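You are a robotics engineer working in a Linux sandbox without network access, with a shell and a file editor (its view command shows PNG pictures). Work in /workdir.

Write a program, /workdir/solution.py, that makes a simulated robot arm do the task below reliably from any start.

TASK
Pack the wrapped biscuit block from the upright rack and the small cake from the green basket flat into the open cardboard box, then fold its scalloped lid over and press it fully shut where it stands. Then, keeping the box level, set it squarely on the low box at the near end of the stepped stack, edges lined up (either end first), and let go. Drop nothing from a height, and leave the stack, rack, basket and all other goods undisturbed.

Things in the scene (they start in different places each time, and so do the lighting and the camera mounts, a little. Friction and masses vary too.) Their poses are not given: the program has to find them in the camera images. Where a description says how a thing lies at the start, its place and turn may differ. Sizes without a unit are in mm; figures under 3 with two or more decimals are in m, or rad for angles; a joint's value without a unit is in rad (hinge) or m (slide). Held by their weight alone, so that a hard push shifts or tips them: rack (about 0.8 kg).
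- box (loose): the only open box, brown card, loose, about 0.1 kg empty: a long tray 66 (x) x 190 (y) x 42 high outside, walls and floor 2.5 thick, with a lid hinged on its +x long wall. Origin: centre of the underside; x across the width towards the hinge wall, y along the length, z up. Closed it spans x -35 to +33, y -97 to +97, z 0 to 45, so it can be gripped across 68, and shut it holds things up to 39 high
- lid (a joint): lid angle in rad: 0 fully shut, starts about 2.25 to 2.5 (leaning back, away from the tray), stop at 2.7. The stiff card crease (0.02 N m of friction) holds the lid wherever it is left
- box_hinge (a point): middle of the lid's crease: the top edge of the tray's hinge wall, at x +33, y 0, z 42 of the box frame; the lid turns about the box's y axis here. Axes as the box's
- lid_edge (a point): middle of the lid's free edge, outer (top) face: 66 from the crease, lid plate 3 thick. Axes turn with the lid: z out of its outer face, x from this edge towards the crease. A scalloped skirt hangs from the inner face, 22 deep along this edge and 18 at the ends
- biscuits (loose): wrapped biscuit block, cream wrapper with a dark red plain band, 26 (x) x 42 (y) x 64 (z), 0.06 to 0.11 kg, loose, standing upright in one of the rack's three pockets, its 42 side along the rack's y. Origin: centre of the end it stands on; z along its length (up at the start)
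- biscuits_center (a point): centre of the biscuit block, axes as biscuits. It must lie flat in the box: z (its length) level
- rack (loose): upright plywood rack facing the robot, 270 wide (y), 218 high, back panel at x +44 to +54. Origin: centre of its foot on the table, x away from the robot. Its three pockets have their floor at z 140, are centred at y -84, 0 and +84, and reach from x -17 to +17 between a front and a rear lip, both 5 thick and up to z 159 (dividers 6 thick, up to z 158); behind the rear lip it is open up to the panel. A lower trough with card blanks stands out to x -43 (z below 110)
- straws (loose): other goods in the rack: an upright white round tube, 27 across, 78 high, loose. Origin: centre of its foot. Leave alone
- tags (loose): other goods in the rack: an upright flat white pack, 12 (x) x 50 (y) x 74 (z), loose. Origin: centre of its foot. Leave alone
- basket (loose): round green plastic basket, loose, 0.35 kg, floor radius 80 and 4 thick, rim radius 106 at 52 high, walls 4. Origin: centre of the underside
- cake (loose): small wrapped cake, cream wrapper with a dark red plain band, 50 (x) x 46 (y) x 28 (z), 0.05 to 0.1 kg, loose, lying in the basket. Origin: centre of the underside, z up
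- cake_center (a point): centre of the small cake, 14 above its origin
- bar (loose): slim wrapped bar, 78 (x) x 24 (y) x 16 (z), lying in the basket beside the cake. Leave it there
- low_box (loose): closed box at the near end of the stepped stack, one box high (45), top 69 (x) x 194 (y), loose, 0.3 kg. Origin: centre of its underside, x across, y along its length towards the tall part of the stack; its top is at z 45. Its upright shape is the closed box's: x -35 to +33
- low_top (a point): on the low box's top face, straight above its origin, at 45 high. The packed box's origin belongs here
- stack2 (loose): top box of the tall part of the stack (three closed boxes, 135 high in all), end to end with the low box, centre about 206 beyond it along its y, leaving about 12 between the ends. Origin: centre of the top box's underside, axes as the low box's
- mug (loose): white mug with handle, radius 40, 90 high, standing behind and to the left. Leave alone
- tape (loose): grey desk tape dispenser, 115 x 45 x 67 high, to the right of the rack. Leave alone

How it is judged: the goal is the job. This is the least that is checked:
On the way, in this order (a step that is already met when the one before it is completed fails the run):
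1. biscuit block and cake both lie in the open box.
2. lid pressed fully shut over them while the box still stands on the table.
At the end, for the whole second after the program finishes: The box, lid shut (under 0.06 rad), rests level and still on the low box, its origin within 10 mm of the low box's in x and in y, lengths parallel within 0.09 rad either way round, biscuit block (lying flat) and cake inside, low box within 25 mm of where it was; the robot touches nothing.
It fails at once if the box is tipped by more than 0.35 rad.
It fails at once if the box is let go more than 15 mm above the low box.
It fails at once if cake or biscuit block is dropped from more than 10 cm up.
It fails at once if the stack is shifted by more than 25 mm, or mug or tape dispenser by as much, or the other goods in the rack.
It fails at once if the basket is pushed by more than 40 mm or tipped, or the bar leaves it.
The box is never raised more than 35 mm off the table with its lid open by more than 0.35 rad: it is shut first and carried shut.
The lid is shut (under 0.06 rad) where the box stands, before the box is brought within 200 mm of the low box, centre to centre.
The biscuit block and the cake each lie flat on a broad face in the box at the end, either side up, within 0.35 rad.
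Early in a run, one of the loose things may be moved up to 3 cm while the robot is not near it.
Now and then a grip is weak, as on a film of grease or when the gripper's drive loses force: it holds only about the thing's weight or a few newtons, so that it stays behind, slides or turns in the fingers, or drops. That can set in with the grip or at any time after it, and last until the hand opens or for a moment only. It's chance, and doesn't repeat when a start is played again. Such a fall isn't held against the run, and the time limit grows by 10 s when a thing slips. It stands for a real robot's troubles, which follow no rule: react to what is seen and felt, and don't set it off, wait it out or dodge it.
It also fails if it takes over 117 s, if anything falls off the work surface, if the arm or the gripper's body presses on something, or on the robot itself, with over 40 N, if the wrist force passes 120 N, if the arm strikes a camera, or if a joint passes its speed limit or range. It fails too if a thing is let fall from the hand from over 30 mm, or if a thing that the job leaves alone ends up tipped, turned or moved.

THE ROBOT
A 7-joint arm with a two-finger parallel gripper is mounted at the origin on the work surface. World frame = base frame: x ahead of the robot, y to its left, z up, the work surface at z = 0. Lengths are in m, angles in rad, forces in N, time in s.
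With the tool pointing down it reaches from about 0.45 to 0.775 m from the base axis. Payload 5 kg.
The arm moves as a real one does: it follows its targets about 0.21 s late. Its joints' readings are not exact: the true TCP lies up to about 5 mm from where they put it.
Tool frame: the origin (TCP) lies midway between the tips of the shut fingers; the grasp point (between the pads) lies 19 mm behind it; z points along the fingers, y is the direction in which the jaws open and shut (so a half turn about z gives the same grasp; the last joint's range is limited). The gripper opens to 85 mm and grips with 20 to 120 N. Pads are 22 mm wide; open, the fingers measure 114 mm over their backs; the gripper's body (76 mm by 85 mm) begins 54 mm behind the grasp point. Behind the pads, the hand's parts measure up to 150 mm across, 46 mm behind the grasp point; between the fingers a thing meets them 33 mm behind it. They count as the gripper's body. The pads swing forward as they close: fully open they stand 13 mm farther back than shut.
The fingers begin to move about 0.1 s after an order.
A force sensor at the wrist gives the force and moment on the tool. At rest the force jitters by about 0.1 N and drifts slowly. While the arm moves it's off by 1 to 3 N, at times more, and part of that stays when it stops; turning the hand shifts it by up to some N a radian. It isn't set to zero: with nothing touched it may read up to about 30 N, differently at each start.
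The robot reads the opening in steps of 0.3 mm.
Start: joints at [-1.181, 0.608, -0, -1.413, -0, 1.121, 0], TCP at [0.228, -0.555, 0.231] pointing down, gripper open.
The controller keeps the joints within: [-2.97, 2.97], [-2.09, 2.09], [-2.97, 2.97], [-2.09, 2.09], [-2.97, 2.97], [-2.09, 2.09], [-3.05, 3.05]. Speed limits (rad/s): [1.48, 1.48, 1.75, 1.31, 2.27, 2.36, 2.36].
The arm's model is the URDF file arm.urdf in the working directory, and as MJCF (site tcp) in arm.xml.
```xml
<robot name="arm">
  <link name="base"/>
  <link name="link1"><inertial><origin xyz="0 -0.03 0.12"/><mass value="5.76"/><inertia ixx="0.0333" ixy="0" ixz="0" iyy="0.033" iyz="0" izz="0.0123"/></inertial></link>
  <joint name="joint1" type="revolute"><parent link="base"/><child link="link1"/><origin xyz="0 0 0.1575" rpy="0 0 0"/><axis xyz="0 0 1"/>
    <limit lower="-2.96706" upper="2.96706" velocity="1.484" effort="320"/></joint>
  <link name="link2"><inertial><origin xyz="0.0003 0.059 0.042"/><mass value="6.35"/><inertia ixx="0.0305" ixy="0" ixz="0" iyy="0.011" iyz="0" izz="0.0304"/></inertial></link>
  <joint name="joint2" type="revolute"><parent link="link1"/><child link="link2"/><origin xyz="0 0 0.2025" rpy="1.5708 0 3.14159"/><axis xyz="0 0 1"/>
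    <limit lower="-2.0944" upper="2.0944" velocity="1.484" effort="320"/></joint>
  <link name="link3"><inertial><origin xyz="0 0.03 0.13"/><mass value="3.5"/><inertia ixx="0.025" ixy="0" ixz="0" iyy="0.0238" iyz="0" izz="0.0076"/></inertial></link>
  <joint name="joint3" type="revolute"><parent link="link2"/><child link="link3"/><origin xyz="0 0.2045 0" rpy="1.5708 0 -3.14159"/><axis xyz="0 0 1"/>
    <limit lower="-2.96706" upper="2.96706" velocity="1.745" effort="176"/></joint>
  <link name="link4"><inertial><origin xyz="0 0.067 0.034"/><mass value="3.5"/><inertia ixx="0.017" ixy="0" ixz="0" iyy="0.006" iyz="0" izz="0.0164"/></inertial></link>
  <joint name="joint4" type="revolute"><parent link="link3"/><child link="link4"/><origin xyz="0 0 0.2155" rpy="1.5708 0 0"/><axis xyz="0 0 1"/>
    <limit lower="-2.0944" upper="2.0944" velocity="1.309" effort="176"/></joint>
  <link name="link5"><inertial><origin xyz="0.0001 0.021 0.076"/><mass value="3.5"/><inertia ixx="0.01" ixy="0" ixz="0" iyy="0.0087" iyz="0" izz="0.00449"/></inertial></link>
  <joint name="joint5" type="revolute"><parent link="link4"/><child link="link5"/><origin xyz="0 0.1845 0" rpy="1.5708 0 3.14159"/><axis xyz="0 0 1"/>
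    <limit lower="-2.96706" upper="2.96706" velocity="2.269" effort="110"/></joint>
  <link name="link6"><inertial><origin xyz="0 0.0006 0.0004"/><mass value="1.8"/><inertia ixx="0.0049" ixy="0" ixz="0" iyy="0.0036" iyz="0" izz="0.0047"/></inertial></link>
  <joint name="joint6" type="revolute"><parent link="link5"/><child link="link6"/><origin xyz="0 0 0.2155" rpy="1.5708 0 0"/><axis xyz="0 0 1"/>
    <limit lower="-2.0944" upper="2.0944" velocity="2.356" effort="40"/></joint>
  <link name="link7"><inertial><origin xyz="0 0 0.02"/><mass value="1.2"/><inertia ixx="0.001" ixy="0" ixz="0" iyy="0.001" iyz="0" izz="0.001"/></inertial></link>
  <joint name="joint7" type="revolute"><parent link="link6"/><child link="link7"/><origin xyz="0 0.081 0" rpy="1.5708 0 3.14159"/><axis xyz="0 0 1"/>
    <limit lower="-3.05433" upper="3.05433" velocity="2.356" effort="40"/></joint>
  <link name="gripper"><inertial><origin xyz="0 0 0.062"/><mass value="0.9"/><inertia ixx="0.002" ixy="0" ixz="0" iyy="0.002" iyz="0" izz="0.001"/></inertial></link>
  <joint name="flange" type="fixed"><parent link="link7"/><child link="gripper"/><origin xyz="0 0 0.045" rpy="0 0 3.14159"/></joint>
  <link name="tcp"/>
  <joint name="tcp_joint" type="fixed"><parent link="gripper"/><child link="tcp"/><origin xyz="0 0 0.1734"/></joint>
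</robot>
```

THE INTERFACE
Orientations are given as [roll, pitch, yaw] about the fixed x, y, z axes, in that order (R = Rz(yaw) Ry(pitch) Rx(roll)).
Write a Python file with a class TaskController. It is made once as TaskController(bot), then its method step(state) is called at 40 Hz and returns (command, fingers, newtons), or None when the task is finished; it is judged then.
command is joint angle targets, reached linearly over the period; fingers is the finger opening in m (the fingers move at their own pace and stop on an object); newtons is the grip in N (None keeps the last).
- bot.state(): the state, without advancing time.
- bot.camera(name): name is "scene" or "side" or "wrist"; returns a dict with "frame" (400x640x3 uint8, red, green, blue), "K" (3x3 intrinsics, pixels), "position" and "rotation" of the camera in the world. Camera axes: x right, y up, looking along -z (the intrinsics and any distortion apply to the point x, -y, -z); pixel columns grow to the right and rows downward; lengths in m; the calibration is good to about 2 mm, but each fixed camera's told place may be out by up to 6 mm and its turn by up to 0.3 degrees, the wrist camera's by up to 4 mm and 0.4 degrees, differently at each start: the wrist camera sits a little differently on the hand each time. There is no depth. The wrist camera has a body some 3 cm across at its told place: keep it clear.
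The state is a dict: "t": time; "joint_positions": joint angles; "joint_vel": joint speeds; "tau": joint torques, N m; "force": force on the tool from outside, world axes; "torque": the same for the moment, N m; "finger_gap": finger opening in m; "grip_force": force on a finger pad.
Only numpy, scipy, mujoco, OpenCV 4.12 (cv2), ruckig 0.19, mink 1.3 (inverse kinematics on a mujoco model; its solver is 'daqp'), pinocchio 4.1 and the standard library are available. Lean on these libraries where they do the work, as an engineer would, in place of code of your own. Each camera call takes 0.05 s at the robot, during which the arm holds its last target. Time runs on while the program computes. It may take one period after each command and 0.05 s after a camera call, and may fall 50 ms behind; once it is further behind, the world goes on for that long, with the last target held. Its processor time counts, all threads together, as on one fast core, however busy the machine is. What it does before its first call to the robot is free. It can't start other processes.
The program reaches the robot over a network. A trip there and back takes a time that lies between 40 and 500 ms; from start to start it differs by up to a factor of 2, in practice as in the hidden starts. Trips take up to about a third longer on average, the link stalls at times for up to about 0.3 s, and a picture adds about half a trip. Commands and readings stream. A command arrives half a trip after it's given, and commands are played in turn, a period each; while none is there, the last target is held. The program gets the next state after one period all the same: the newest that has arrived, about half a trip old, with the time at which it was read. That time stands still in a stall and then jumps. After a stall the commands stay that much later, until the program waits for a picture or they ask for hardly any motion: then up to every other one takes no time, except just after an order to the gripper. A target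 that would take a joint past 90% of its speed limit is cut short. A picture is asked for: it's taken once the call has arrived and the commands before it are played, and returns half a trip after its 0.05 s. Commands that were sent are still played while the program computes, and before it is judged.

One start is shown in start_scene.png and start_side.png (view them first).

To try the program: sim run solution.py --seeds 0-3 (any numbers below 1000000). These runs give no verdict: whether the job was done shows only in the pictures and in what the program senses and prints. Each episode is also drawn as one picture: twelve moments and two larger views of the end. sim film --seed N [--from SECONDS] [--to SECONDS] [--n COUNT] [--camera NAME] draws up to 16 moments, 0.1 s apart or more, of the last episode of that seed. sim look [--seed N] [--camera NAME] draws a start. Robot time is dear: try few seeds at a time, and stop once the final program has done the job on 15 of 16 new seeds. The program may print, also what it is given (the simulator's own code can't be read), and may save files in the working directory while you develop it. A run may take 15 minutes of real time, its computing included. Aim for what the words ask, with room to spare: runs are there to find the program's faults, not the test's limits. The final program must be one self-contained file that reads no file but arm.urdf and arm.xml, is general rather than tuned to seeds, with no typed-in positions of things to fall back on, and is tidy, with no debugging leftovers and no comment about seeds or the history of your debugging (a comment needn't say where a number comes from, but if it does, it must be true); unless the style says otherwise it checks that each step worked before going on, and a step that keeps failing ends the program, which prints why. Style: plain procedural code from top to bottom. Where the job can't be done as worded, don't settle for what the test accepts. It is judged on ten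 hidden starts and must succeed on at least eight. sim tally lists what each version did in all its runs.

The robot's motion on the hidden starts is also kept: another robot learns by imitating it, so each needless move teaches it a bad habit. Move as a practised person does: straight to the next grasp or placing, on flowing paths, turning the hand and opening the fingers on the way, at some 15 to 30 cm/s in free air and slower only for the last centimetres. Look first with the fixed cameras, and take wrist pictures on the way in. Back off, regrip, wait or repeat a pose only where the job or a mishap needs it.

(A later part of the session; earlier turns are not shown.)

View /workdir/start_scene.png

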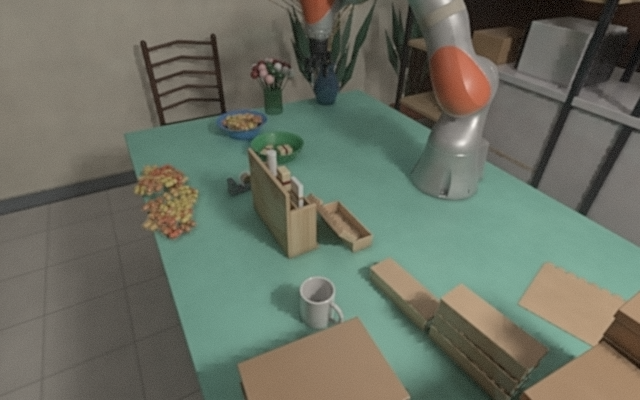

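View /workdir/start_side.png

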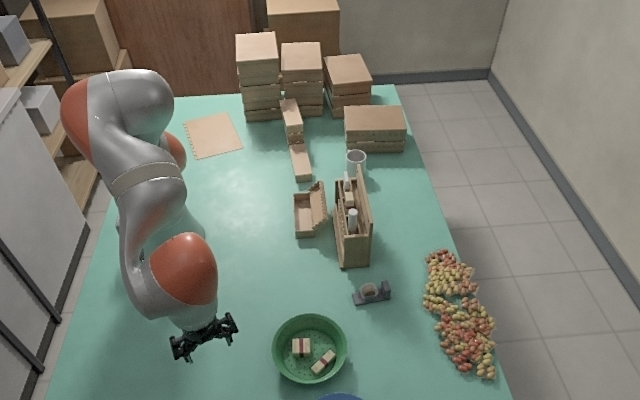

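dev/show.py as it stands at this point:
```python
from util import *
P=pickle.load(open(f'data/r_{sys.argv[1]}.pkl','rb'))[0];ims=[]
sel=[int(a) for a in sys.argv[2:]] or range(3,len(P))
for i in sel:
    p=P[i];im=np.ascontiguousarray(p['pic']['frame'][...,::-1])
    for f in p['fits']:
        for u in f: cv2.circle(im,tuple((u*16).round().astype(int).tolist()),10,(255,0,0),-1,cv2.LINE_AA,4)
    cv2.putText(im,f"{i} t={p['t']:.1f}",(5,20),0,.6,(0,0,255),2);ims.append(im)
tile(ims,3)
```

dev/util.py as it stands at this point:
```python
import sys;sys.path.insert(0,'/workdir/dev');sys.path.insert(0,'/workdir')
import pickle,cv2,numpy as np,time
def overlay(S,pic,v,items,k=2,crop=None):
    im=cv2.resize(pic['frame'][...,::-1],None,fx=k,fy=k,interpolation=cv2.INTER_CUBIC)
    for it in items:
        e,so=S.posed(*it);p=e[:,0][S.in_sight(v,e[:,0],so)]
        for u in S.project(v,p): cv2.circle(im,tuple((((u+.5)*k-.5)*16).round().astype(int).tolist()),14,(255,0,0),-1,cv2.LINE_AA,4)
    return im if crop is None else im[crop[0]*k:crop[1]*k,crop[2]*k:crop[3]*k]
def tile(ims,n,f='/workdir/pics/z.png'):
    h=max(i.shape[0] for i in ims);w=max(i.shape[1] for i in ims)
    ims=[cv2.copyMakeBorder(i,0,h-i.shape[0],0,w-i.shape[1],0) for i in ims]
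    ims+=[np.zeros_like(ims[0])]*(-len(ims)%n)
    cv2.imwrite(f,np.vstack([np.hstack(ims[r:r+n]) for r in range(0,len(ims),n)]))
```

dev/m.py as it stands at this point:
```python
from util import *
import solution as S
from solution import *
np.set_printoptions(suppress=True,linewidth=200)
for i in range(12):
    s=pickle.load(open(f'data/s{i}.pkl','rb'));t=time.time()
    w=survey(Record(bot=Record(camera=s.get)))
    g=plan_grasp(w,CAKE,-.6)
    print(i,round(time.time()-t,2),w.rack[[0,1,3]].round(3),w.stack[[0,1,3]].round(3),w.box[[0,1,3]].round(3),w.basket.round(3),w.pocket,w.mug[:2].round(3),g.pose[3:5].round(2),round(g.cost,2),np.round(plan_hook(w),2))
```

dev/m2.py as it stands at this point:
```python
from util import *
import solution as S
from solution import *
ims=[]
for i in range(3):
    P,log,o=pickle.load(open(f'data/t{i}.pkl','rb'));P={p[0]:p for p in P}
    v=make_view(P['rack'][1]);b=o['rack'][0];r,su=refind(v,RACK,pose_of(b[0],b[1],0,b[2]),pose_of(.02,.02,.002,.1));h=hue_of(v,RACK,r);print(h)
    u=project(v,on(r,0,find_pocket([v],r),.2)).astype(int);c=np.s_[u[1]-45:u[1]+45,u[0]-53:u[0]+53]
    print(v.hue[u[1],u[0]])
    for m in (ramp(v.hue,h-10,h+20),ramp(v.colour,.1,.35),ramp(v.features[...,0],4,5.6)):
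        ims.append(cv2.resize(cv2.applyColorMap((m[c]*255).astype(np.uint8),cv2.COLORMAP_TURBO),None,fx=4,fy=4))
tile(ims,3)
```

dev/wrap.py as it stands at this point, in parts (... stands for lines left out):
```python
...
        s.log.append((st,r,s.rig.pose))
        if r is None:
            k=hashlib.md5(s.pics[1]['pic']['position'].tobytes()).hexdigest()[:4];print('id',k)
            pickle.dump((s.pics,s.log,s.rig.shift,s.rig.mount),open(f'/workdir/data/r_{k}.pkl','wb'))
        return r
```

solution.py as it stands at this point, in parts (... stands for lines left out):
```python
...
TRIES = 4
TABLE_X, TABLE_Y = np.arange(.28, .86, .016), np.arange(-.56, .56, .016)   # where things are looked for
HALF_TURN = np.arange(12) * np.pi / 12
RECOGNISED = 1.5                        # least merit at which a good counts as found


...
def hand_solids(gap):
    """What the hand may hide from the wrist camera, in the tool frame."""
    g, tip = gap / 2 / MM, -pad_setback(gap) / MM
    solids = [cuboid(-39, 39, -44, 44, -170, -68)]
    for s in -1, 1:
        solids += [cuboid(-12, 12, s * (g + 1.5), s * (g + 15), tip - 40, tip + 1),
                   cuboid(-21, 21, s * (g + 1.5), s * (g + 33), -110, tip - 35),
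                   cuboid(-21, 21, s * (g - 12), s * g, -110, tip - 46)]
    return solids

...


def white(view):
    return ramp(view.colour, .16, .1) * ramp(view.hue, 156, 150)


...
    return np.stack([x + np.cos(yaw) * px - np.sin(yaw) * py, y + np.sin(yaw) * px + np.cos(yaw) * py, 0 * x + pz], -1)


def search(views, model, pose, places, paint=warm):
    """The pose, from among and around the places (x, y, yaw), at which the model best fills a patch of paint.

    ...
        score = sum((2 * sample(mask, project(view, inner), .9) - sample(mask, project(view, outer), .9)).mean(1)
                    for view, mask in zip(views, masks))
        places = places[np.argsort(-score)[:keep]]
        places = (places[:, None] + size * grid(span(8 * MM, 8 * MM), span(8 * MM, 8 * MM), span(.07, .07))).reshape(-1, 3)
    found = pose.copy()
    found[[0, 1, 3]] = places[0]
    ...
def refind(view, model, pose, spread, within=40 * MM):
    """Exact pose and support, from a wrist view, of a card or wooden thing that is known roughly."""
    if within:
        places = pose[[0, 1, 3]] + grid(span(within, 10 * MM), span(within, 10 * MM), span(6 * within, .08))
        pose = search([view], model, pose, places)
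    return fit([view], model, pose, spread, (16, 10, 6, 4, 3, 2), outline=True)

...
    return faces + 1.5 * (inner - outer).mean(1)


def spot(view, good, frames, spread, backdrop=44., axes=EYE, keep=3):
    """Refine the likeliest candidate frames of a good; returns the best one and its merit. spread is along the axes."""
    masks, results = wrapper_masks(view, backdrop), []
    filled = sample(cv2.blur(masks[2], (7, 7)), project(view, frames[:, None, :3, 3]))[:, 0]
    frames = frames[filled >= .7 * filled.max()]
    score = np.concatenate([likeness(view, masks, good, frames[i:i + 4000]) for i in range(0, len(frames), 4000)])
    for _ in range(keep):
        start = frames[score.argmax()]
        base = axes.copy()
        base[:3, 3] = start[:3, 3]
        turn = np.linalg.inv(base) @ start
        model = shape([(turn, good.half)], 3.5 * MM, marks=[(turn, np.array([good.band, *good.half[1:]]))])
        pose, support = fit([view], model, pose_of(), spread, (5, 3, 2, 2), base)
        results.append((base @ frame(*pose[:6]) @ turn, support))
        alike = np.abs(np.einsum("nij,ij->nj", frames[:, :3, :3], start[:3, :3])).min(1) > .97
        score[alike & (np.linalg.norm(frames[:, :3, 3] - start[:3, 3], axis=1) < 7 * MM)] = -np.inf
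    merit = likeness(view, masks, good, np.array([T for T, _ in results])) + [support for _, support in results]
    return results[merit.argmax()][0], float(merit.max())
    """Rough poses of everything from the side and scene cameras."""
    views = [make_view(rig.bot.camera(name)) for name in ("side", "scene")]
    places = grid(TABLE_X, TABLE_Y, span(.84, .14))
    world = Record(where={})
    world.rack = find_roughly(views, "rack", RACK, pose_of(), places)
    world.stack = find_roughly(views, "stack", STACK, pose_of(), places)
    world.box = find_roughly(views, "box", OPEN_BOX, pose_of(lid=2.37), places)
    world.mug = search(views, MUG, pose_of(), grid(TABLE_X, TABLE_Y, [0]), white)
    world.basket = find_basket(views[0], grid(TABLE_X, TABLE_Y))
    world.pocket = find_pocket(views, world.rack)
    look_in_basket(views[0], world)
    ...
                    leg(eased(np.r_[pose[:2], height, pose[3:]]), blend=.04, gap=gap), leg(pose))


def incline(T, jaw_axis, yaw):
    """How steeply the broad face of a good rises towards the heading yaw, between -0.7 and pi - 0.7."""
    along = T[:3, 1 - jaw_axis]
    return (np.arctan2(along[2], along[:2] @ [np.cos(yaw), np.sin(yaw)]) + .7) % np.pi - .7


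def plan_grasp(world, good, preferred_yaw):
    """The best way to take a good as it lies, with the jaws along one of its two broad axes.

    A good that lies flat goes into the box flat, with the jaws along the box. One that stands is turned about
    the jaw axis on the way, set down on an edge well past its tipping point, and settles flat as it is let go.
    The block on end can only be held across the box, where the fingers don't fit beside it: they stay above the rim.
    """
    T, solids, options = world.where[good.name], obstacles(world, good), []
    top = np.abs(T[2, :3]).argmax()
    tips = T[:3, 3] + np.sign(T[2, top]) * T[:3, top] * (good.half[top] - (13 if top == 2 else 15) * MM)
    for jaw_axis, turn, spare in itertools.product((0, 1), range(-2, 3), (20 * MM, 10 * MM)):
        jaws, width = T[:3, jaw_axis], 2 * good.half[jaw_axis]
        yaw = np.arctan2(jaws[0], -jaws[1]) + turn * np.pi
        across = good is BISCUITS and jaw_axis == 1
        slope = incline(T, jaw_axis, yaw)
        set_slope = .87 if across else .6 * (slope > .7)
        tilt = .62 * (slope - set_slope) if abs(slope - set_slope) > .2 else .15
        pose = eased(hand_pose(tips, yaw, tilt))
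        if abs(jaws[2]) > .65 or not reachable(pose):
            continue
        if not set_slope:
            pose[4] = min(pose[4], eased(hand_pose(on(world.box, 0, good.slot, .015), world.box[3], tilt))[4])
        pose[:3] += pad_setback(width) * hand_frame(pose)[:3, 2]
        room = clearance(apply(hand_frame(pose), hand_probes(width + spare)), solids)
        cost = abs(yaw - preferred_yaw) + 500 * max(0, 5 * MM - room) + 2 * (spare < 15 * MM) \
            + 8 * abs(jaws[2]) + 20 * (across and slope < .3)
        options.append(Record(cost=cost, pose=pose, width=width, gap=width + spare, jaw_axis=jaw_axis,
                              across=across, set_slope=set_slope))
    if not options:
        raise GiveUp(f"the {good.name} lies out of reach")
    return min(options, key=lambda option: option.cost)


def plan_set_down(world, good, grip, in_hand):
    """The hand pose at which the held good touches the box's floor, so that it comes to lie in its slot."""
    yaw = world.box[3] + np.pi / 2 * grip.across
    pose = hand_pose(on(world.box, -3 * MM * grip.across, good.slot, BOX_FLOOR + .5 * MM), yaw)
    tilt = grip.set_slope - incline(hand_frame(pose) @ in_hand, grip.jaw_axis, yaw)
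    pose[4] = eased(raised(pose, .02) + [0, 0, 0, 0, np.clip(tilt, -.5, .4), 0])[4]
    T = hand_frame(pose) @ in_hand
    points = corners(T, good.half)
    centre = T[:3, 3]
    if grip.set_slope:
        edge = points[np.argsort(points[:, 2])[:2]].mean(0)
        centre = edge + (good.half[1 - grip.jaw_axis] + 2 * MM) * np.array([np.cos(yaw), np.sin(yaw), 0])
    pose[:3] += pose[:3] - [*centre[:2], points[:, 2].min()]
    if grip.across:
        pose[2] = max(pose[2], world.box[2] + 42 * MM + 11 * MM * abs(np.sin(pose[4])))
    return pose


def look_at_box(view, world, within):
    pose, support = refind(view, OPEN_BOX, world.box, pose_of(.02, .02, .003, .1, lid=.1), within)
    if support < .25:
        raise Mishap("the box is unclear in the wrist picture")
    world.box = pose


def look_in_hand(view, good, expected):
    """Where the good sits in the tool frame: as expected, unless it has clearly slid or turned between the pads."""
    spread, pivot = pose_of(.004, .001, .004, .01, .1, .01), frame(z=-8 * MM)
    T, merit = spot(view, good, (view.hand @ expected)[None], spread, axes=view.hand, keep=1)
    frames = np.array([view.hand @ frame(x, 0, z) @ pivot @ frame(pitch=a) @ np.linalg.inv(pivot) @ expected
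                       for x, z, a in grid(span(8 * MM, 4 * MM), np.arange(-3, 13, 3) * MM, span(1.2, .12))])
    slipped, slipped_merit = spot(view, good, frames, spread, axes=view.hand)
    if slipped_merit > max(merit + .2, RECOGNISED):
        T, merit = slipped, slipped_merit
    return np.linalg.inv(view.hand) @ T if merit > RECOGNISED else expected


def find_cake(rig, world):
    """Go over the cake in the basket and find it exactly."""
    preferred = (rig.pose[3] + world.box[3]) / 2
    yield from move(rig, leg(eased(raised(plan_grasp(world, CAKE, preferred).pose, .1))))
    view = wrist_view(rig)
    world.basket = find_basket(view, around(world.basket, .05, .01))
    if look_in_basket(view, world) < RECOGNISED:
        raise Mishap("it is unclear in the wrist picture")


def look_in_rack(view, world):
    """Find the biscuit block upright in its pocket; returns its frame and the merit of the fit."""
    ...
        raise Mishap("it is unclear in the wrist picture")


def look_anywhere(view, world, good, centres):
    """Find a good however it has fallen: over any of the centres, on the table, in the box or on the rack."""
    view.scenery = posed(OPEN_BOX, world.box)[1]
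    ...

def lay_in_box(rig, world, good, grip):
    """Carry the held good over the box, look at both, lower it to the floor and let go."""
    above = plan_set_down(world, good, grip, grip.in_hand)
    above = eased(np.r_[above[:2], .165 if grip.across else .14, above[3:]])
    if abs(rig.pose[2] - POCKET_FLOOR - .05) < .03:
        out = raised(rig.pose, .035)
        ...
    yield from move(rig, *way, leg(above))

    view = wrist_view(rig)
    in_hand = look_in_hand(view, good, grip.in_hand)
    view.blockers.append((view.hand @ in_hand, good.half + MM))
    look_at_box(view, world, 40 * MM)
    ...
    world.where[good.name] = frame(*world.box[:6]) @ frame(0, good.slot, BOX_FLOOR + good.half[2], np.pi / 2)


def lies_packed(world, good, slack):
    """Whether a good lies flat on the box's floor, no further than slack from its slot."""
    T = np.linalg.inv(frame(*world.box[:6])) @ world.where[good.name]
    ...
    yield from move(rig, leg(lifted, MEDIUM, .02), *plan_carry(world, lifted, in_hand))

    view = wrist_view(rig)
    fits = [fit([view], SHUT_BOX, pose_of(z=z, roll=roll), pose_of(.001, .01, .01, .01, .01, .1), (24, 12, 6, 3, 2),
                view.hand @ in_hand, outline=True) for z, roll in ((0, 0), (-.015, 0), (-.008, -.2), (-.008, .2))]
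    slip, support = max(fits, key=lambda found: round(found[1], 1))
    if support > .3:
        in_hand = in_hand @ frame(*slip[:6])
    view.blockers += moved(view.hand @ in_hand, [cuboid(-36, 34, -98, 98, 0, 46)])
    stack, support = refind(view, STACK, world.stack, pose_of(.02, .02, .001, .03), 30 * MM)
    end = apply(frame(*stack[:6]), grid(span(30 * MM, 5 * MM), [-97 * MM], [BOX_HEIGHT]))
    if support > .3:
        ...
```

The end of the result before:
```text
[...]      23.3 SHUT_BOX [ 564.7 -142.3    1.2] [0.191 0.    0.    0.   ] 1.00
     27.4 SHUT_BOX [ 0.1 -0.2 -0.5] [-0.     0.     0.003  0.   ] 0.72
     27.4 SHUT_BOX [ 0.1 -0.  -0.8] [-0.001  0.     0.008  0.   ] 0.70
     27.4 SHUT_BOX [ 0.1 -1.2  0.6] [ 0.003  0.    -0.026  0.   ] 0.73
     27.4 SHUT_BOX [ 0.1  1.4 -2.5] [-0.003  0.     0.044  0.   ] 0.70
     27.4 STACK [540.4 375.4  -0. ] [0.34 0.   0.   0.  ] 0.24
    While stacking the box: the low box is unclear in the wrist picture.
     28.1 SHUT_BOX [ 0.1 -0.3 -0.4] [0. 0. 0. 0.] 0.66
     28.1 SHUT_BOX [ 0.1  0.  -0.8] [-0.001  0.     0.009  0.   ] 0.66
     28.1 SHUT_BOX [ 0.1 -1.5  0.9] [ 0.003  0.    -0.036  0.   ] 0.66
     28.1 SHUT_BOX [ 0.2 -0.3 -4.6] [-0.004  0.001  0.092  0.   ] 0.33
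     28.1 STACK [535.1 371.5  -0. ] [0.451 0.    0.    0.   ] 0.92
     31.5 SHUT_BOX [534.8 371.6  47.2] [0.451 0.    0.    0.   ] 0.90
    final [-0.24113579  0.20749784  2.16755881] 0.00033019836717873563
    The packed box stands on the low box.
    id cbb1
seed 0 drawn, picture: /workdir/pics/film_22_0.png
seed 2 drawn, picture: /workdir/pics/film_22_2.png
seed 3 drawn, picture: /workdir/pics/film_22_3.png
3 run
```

```bash
cd /workdir; python dev/show.py 1a63 4 6 7 8 9 10 11 12 13; cp pics/z.png pics/z2.png; python dev/show.py 00a8 4 9 10
```

View /workdir/pics/z2.png

View /workdir/pics/z.png

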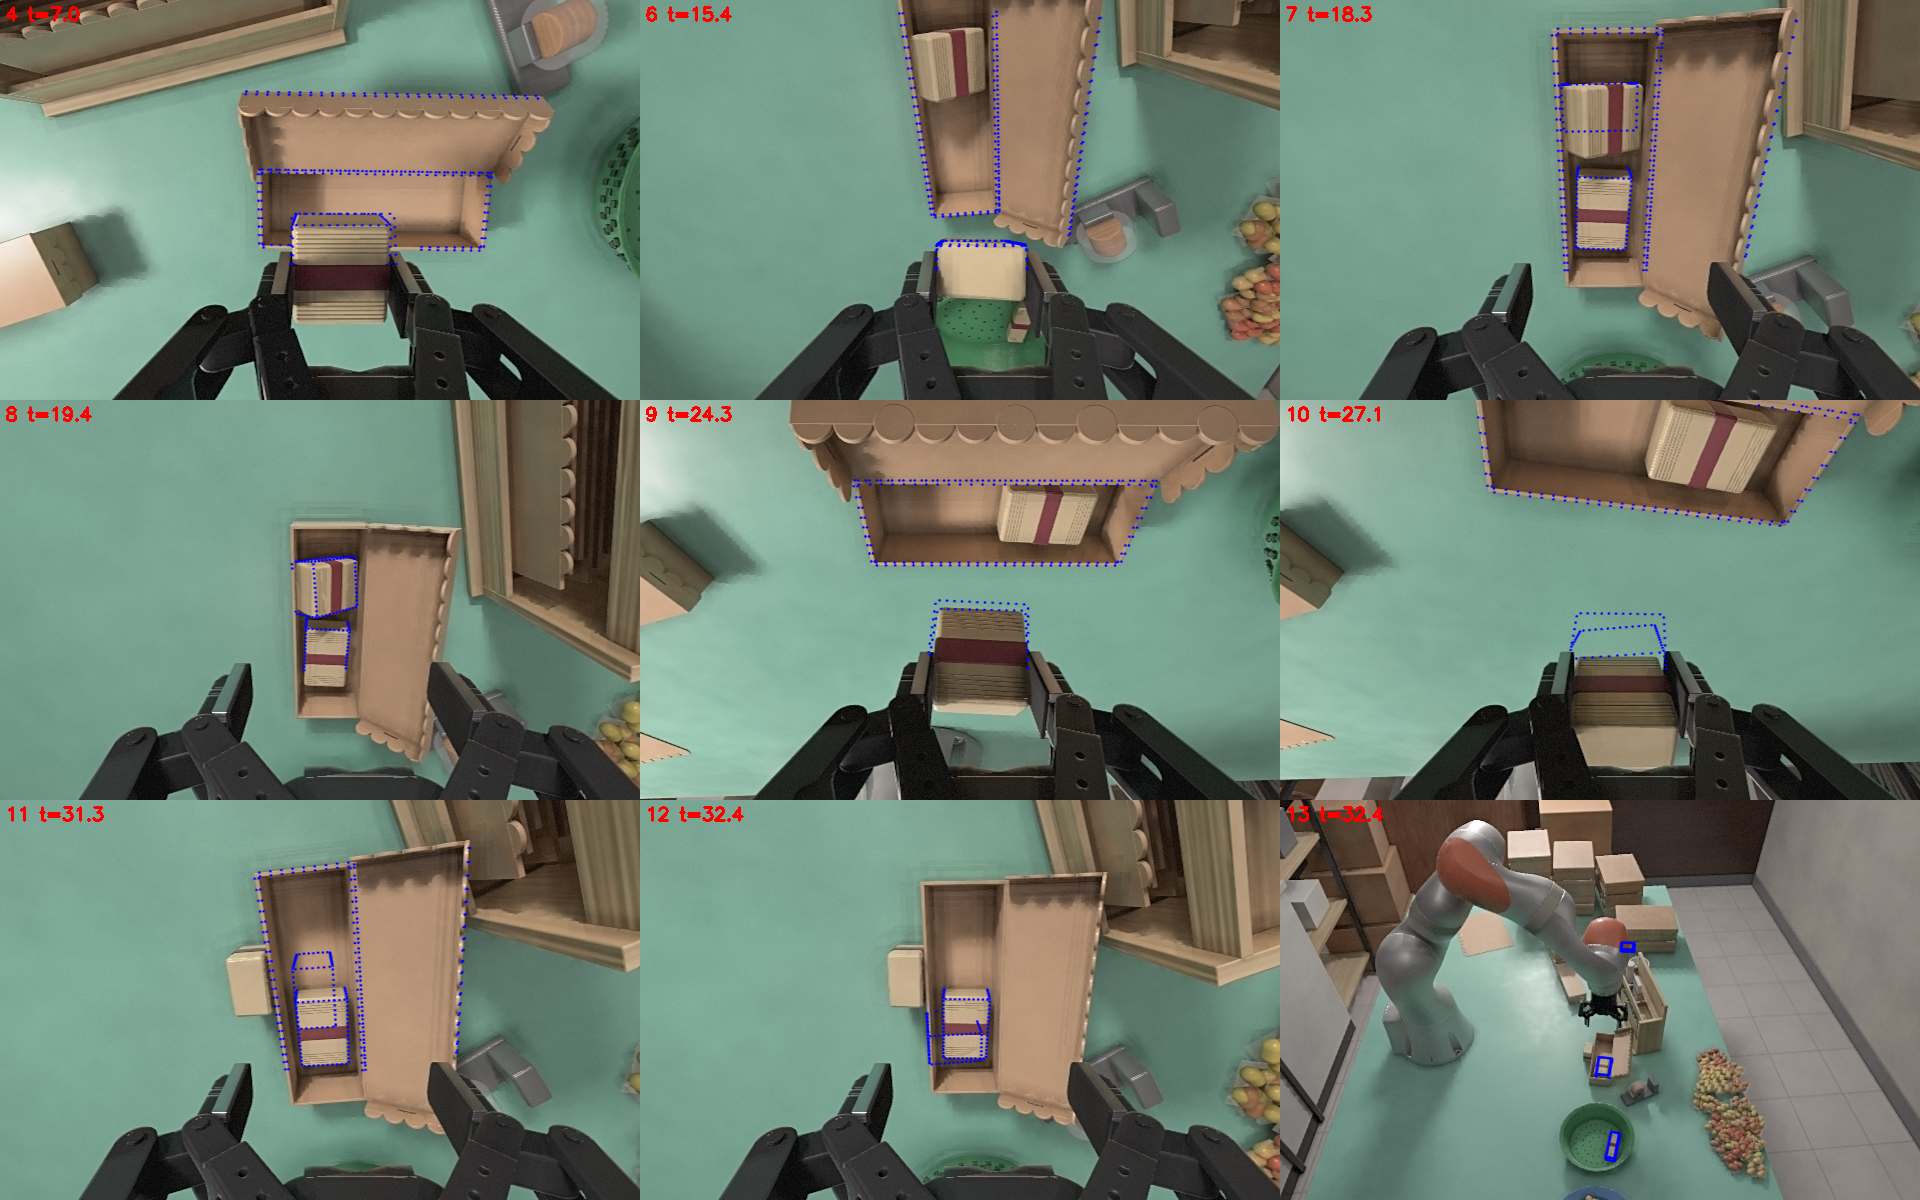

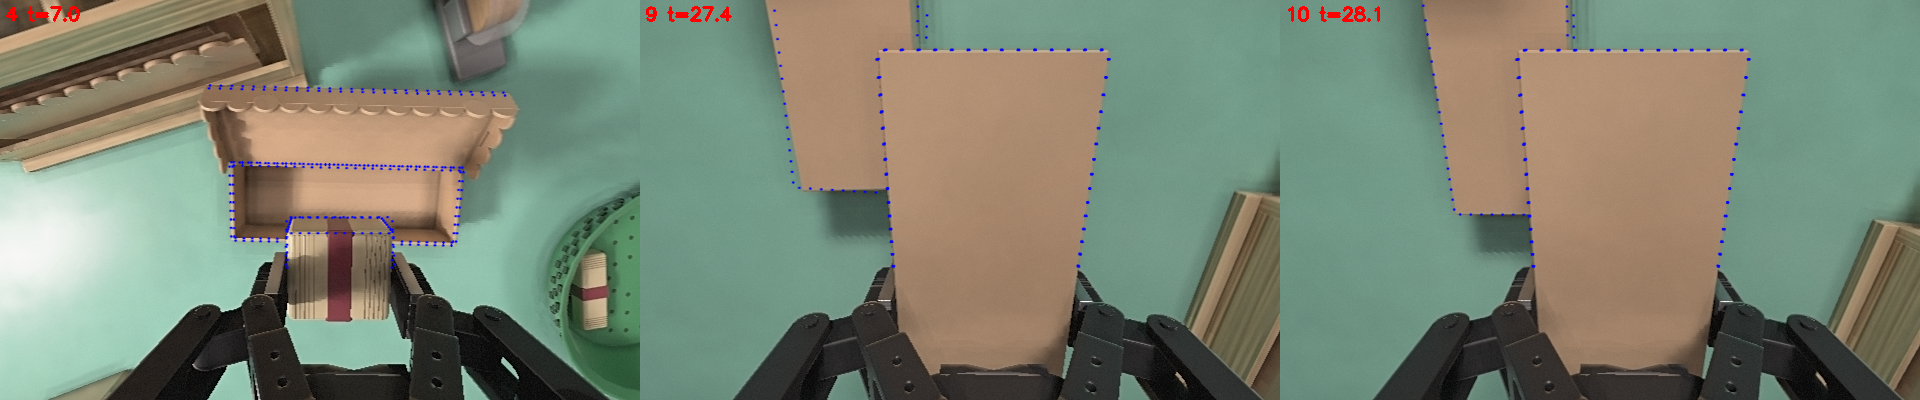

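```bash
cd /workdir; cat > dev/ed.py <<'E'
s=open('/workdir/solution.py').read()
def rep(a,b):
    global s
    assert s.count(a)==1,(s.count(a),a)
    s=s.replace(a,b)
def cut(a,b,new):
    global s
    i=s.index(a);j=s.index(b,i);s=s[:i]+new+s[j:]
def save(): open('/workdir/solution.py','w').write(s)
E
python - <<'E'
import sys;sys.path.insert(0,'dev')
from ed import *
rep("solids = [cuboid(-39, 39, -44, 44, -170, -68)]","solids = [cuboid(-21, 21, -44, 44, -170, -76)]")
rep("cuboid(-21, 21, s * (g - 12), s * g, -110, tip - 46)]","cuboid(-21, 21, s * max(g - 18, 20), s * (g + 2), -110, tip - 48)]")
rep("TRIES = 4","TRIES = 5")
rep("return ramp(view.colour, .16, .1) * ramp(view.hue, 156, 150)","return ramp(view.colour, .16, .11) * ramp(view.features[..., 0], 4.2, 4.5)")
rep("places, paint=warm):","places, turn=.07, paint=warm):")
rep("span(8 * MM, 8 * MM), span(.07, .07))).reshape(-1, 3)","span(8 * MM, 8 * MM), span(turn, turn))).reshape(-1, 3)")
rep('''        places = pose[[0, 1, 3]] + grid(span(within, 10 * MM), span(within, 10 * MM), span(6 * within, .08))
        pose = search([view], model, pose, places)''','''        turn = .7 * spread[3]
        places = pose[[0, 1, 3]] + grid(span(within, 10 * MM), span(within, 10 * MM), span(3 * turn, turn))
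        pose = search([view], model, pose, places, turn)''')
rep("pose_of(.02, .02, .001, .03), 30 * MM)","pose_of(.02, .02, .001, .012), 30 * MM)")
rep("    world.mug = search(views, MUG, pose_of(), grid(TABLE_X, TABLE_Y, [0]), white)\n","")
rep("    world = Record(where={})\n","""    world = Record(where={}, side=views[0])
    world.mug = search(views[1:], MUG, pose_of(), grid(TABLE_X, TABLE_Y[TABLE_Y > 0], [0]), paint=white)
""")
# likeness hill-climb
rep('''        start = frames[score.argmax()]
        base = axes.copy()
        base[:3, 3] = start[:3, 3]
''','''        seed = start = frames[score.argmax()]
        for size in climbs:
            near = nudged_frames(start, axes, size * np.minimum(spread[:6], [.004, .004, .004, .13, .13, .13]))
            start = near[likeness(view, masks, good, near).argmax()]
        base = axes.copy()
        base[:3, 3] = start[:3, 3]
''')
rep('''frames[:, :3, :3], start[:3, :3])).min(1) > .97
        score[alike & (np.linalg.norm(frames[:, :3, 3] - start[:3, 3], axis=1) < 7 * MM)]''','''frames[:, :3, :3], seed[:3, :3])).min(1) > .94
        score[alike & (np.linalg.norm(frames[:, :3, 3] - seed[:3, 3], axis=1) < 11 * MM)]''')
rep('''def spot(view, good, frames, spread, backdrop=44., axes=EYE, keep=3):
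    """Refine the likeliest candidate frames of a good; returns the best one and its merit. spread is along the axes."""
''','''def nudged_frames(T, axes, steps):
    """T shifted along and turned about the axes by a step either way or none, in all combinations."""
    shifts = grid(*[(0, -step, step) for step in steps])
    turns = Rotation.from_rotvec(shifts[:, :2:-1] @ axes[:3, :3].T).as_matrix()
    frames = np.tile(T, (len(shifts), 1, 1))
    frames[:, :3, :3] = turns @ T[:3, :3]
    frames[:, :3, 3] += shifts[:, :3] @ axes[:3, :3].T
    return frames


def spot(view, good, frames, spread, backdrop=44., axes=EYE, keep=3, climbs=()):
    """Refine the keep likeliest frames of a good; returns the best one and its merit.

    spread is taken along the axes. Coarse candidates are first improved by colour, in steps of the sizes in climbs.
    """
''')
cut("def incline","def look_at_box",'''def incline(T, jaw_axis, yaw):
    """How steeply the broad face of a good rises towards the heading yaw, within a quarter turn either way."""
    along = T[:3, 1 - jaw_axis]
    return wrap(np.arctan2(along[2], along[:2] @ [np.cos(yaw), np.sin(yaw)]), np.pi)


def plan_grasp(world, good, preferred_yaw):
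    """The best way to take a good as it lies, with the jaws along one of its two broad axes.

    A good that lies flat goes into the box flat, with the jaws along the box; a slight tilt keeps the camera
    off the rack. The block on end can only be held with the jaws across the box, where the fingers don't fit
    beside it. So they stay above the rim: the block is turned well past its tipping point on the way, set down
    on its lower edge, and settles flat as it is let go.
    """
    T, solids, options = world.where[good.name], obstacles(world, good), []
    top = np.abs(T[2, :3]).argmax()
    for jaw_axis, turn, spare, depth, share in itertools.product(
            (0, 1), range(-1, 2), (20 * MM, 10 * MM), (14 * MM, 8 * MM), (1, .5, 0)):
        jaws, width = T[:3, jaw_axis], 2 * good.half[jaw_axis]
        yaw = np.arctan2(jaws[0], -jaws[1]) + turn * np.pi
        slope = incline(T, jaw_axis, yaw)
        across = good is BISCUITS and jaw_axis == 1 and abs(slope) > .6
        tilt = .62 * (slope % np.pi - TIPPING) if across else slope + .15
        tips = T[:3, 3] + np.sign(T[2, top]) * T[:3, top] * (good.half[top] - depth)
        pose = eased(hand_pose(tips, yaw, share * np.clip(tilt, -.5, .5)))
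        if abs(jaws[2]) > .72 or not reachable(pose):
            continue
        if abs(slope) < .1:
            pose[4] = min(pose[4], eased(hand_pose(on(world.box, 0, good.slot, .015), world.box[3], tilt))[4])
        pose[:3] += pad_setback(width) * hand_frame(pose)[:3, 2]
        room = clearance(apply(hand_frame(pose), hand_probes(width + spare)), solids)
        cost = abs(yaw - preferred_yaw) + 500 * max(0, 4 * MM - room) + 8 * abs(jaws[2]) + (1 - share) \\
            + 2 * (spare < 15 * MM) + 3 * (depth < 10 * MM) + 6 * (good is BISCUITS and jaw_axis == 1 and not across)
        options.append(Record(cost=cost, pose=pose, width=width, gap=width + spare, jaw_axis=jaw_axis, across=across))
    if not options:
        raise GiveUp(f"the {good.name} lies out of reach")
    return min(options, key=lambda option: option.cost)


def held_slope(grip, tilt):
    return incline(hand_frame(hand_pose((0, 0, 0), 0, tilt)) @ grip.in_hand, grip.jaw_axis, 0)


def touching(good, grip, pose):
    """The hand pose, turned as pose is, at which the held good touches down so as to come to lie on pose's point."""
    T, slope = hand_frame(pose) @ grip.in_hand, held_slope(grip, pose[4])
    points, centre = corners(T, good.half), T[:3, 3]
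    if abs(slope) > .3:
        edge = points[np.argsort(points[:, 2])[:2]].mean(0)
        centre = edge + np.sign(slope) * good.half[1 - grip.jaw_axis] * np.array([np.cos(pose[3]), np.sin(pose[3]), 0])
    return pose + [*(pose[:3] - [*centre[:2], points[:, 2].min()]), 0, 0, 0]


def plan_into_box(world, good, grip):
    """The hand pose that sets the held good down in its slot, and whether it will then come to lie flat."""
    wanted, tilts = (TIPPING, (-.55, .45)) if grip.across else (0, (-.12, .3))
    point = on(world.box, -3 * MM * grip.across, good.slot, BOX_FLOOR + .5 * MM)
    pose = hand_pose(point, world.box[3] + np.pi / 2 * grip.across, np.clip(wrap(wanted - held_slope(grip, 0), np.pi), *tilts))
    pose[4] = eased(raised(pose, .02))[4]
    pose = touching(good, grip, pose)
    fits = abs(held_slope(grip, pose[4]) - wanted) < .18
    if grip.across:
        lowest = world.box[2] + 42.5 * MM + 11 * MM * abs(np.sin(pose[4]))
        fits, pose[2] = fits and pose[2] > lowest - 6 * MM, max(pose[2], lowest)
    return pose, fits and (grip.across or grip.width > 44 * MM)


def plan_onto_table(world, good, grip):
    """The hand pose that lays the held good flat on a bare spot of the table near the box."""
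    solids, options = obstacles(world, good) + rack_and_mug(world), []
    tilt = np.clip(-held_slope(grip, 0), -.7, .7)
    for x, y in around(world.box, .24, .04):
        patch = grid(x + span(.06, .02), y + span(.06, .02), [0])
        bare = (sample(world.side.hue, project(world.side, patch)[None]) > 150).mean()
        if np.hypot(x, y) < .45 or bare < .95 or clearance(patch + [0, 0, .02], solids) < 0:
            continue
        for yaw in world.box[3] + np.array([0, -np.pi / 2, np.pi / 2]):
            pose = touching(good, grip, hand_pose((x, y, world.box[2] + .5 * MM), yaw, tilt))
            if reachable(pose) and clearance(apply(hand_frame(pose), hand_probes(OPEN)), solids) > .02:
                options.append(Record(cost=np.linalg.norm(pose[:2] - world.box[:2]), pose=pose))
    if not options:
        raise GiveUp(f"there is no room to lay the {good.name} down")
    return min(options, key=lambda option: option.cost).pose


''')
rep("RECOGNISED = ","TIPPING = 0.87                          # slope at which the block is set down on its edge\nRECOGNISED = ")
rep('''    above = plan_set_down(world, good, grip, grip.in_hand)
''','''    above = plan_into_box(world, good, grip)[0]
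''')
cut("    in_hand = look_in_hand(view, good, grip.in_hand)","def lies_packed",'''    grip.in_hand = look_in_hand(view, good, grip.in_hand)
    view.blockers.append((view.hand @ grip.in_hand, good.half + MM))
    look_at_box(view, world, 40 * MM)
    down, fits = plan_into_box(world, good, grip)
    if fits:
        yield from move(rig, leg(raised(down, .075), blend=.02), leg(raised(down, .02), MEDIUM), leg(down, SLOW))
    else:
        down = plan_onto_table(world, good, grip)
        yield from travel(rig, world, raised(down, .02))
        yield from move(rig, leg(down, SLOW))
    yield from release(rig, grip.width + 8 * MM)
    world.where[good.name] = hand_frame(down) @ grip.in_hand
    if not fits:
        raise Mishap("it sat askew in the fingers and was laid on the table to be taken afresh")


''')
cut("def look_anywhere","def take(",'''def look_anywhere(view, world, good, place):
    """Find a good near a place however it has fallen: on the table, in or on the box, or on the rack."""
    view.scenery = posed(OPEN_BOX, world.box)[1]
    for other in other_goods(world, good):
        T, merit = spot(view, other, world.where[other.name][None], pose_of(.005, .005, .002, .1), keep=1, climbs=(1, 1))
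        if merit > RECOGNISED + .8:
            world.where[other.name] = T
            view.blockers.append((T, other.half + MM))
    centres, frames = around(place, .16, 8 * MM), []
    local = apply(np.linalg.inv(frame(*world.rack[:6])), np.c_[centres, 0 * centres[:, 0]])
    on_rack = (np.abs(local[:, 0] - .005) < .04) & (np.abs(local[:, 1]) < .135)
    filled = cv2.blur(wrapper_masks(view, 47)[2] * ramp(view.features[..., 0], 3.5, 5.3), (21, 21))
    for floor, there, rests in (.002, ~on_rack, ANY_REST), (.03, ~on_rack, [FLAT]), (.15, on_rack, ANY_REST):
        score = sample(filled, project(view, np.c_[centres, np.full(len(centres), floor + .025)])[None])[0] * there
        frames.append(resting(good, centres[np.argsort(-score)[:min(200, (score > .3).sum())]], HALF_TURN, floor, rests))
    frames = np.concatenate([*frames, world.where[good.name][None]])
    results = [spot(view, good, frames, pose_of(.01, .01, .005, .2, .2, .2), 45, keep=8, climbs=(1, 1, .5))]
    if good is BISCUITS and on_rack.any():
        T, merit = look_in_rack(view, world)
        results.append((T, merit + .3))
    return max(results, key=lambda result: result[1])


def find_again(rig, world, good):
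    """Look for a good where it was last seen or lost; failing that, from higher up with the hand turned."""
    if rig.lost_at is not None:
        world.where[good.name], rig.lost_at = frame(*rig.lost_at), None
    place = world.where[good.name][:3, 3]
    for height, yaw in (.15, rig.pose[3]), (.25, rig.pose[3] - np.copysign(np.pi / 2, rig.pose[3])):
        over = place[:2] - .02 * np.array([np.cos(yaw), np.sin(yaw)])
        over *= np.clip(np.linalg.norm(over), .43, .72) / np.linalg.norm(over)
        yield from travel(rig, world, hand_pose([*over, max(height, travel_height(world, over, over, 0))], yaw), OPEN)
        view = wrist_view(rig)
        box, support = refind(view, OPEN_BOX, world.box, pose_of(.02, .02, .002, .1, lid=.1), 30 * MM)
        if support > .6:
            world.box = box
        T, merit = look_anywhere(view, world, good, place)
        if merit > RECOGNISED + .3:
            world.where[good.name] = T
            return
    raise Mishap("it is not to be seen")


''')
cut("    fits = [fit([view], SHUT_BOX, pose_of(z=z","    view.blockers += moved(view.hand @ in_hand",'''    for z, roll in (0, 0), (-.015, 0), (-.008, -.2), (-.008, .2):
        slip, support = fit([view], SHUT_BOX, pose_of(z=z, roll=roll), pose_of(.001, .01, .01, .01, .01, .1),
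                            (24, 12, 6, 3, 2), view.hand @ in_hand, outline=True)
        if support > .5:
            in_hand = in_hand @ frame(*slip[:6])
            break
''')
save()
E
cat > dev/rp.py <<'E'
from util import *
import solution as S
from solution import *
np.set_printoptions(suppress=True,linewidth=200)
def load(k):
    P,log,sh,mo=pickle.load(open(f'data/r_{k}.pkl','rb'))
    def V(i):
        return wrist_view(Record(bot=Record(camera=lambda n:P[i]['pic']),shift=sh,mount=mo,held_width=0,gap=P[i]['gap'],state={'force':0}))
    W=lambda: survey(Record(bot=Record(camera={'side':P[1]['pic'],'scene':P[2]['pic']}.get)))
    return P,V,W
def gm(good,T): return (shape([(T,good.half)],3.5*MM,marks=[(T,np.array([good.band,*good.half[1:]]))]),pose_of())
G={'cake':CAKE,'biscuit block':BISCUITS}
E
cat > dev/m2.py <<'E'
from rp import *
s0=S.spot
def sp(*a,**k):
    r=s0(*a,**k);print('   merit',round(r[1],2),end='');return r
S.spot=sp
ims=[]
for k in('1a63','00a8','cbb1'):
    P,V,W=load(k)
    for i,p in enumerate(P):
        if 'exp' in p:
            v=V(i);g=G[p['exp'][0]];e=p['exp'][1];t=time.time();r=look_in_hand(v,g,e)
            print(k,i,g.name,((r-e)[:3,3]*1e3).round(1),Rotation.from_matrix(r[:3,:3]@e[:3,:3].T).as_rotvec().round(3),round(time.time()-t,2))
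            ims.append(overlay(S,p['pic'],v,[gm(g,v.hand@r)],2,(190,400,230,450)))
P,V,W=load('1a63');w=W()
for i,b,bis in((8,pose_of(.516,-.1416,0,-.095,lid=2.5),(.510,-.1767)),(12,pose_of(.553,-.150,0,-.207,lid=2.55),(.5466,-.185))):
    w.box=b;w.where['biscuit block']=frame(*bis,.0155,b[3]+np.pi/2);v=V(i);t=time.time();T,m=look_anywhere(v,w,CAKE,on(b,0,.04,0));print(T[:3,3],T[2,:3],m,time.time()-t)
    ims.append(overlay(S,P[i]['pic'],v,[gm(CAKE,T)],2,(100,310,200,420)))
    w.where['cake']=T;t=time.time();g=plan_grasp(w,CAKE,1.4);g.in_hand=np.linalg.inv(hand_frame(g.pose))@T;print(g.pose,g.cost,g.gap,plan_into_box(w,CAKE,g),plan_onto_table(w,CAKE,g),time.time()-t)
tile(ims,4)
E
python dev/m.py | cut -c100-; python dev/m2.py
```

View /workdir/pics/z.png

```text
 0.286] [-0.24  0.15] 0.36 [0. 0.]
 0.234] [-0.1   0.15] 0.5 [0. 0.]
0.712 0.282] [-0.05  0.15] 0.55 [0. 0.]
152] [-0.37  0.08] 0.23 [0.  0.3]
746 0.256] [-0.87  0.15] 0.27 [0. 0.]
52 0.258] [-0.95  0.15] 0.35 [0. 0.]
71  0.262] [0.15 0.15] 0.75 [0. 0.]
0.27] [-0.03  0.09] 0.57 [0. 0.]
706 0.302] [-0.93  0.15] 0.33 [0.02 0.3 ]
 0.27 ] [-1.01  0.15] 0.41 [0. 0.]
.728 0.27 ] [-0.98  0.15] 0.38 [0. 0.]
 0.284] [-0.43  0.15] 0.17 [0. 0.]
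   merit 2.49   merit 2.61a63 4 cake [-2.   0.2  4.2] [-0.    -0.031  0.   ] 0.23
   merit 2.45   merit 2.521a63 6 biscuit block [-2.   0.2  1.6] [ 0.    -0.011  0.001] 0.14
   merit 1.91   merit 2.21a63 9 cake [0.6 0.9 3.5] [ 0.001  0.332 -0.   ] 0.16
   merit 0.65   merit 1.81a63 10 cake [-10.   -0.3  -0.6] [-0.001 -1.205 -0.   ] 0.14
   merit 2.41   merit 2.500a8 4 cake [-1.1  0.3  3. ] [-0.001  0.003  0.002] 0.16
   merit 2.35   merit 2.4100a8 6 biscuit block [-1.5  0.1  1.2] [-0.    -0.019  0.003] 0.2
   merit 2.43   merit 2.6cbb1 4 cake [-0.5  0.1  3.1] [ 0.001 -0.015 -0.002] 0.14
   merit 2.52   merit 2.52cbb1 6 biscuit block [-1.6  0.2  0.8] [-0.002 -0.02   0.005] 0.15
   merit 2.28   merit 2.39   merit 2.59   merit 0.0   merit 2.41[ 0.51654535 -0.10070718  0.028707  ] [0.65760498 0.05453189 0.7513867 ] 2.4100073716239874 0.7876813411712646
[ 0.51594484 -0.10064454  0.02634247 -0.10393656 -0.25        0.        ] 2.440191710584507 0.066 (array([ 0.52041737, -0.10284426,  0.01970767, -0.095     ,  0.3       ,  0.        ]), np.True_) [ 0.39610447 -0.22050366  0.01325485  1.47579633  0.46819884  0.        ] 0.21938061714172363
   merit 2.81   merit 0.14   merit 2.8[ 0.50549727 -0.124495    0.02893955] [-0.94960073 -0.24700232 -0.19299819] 2.804332118651733 0.812455415725708
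[ 0.50878288 -0.12227139  0.03706296 -0.1407674   0.3125      0.        ] 3.516785966103093 0.066 (array([ 0.54750742, -0.099388  ,  0.04197125, -0.207     , -0.12      ,  0.        ]), np.False_) [ 0.40194608 -0.2331508   0.02673882 -1.77779633 -0.7         0.        ] 0.14903831481933594
```

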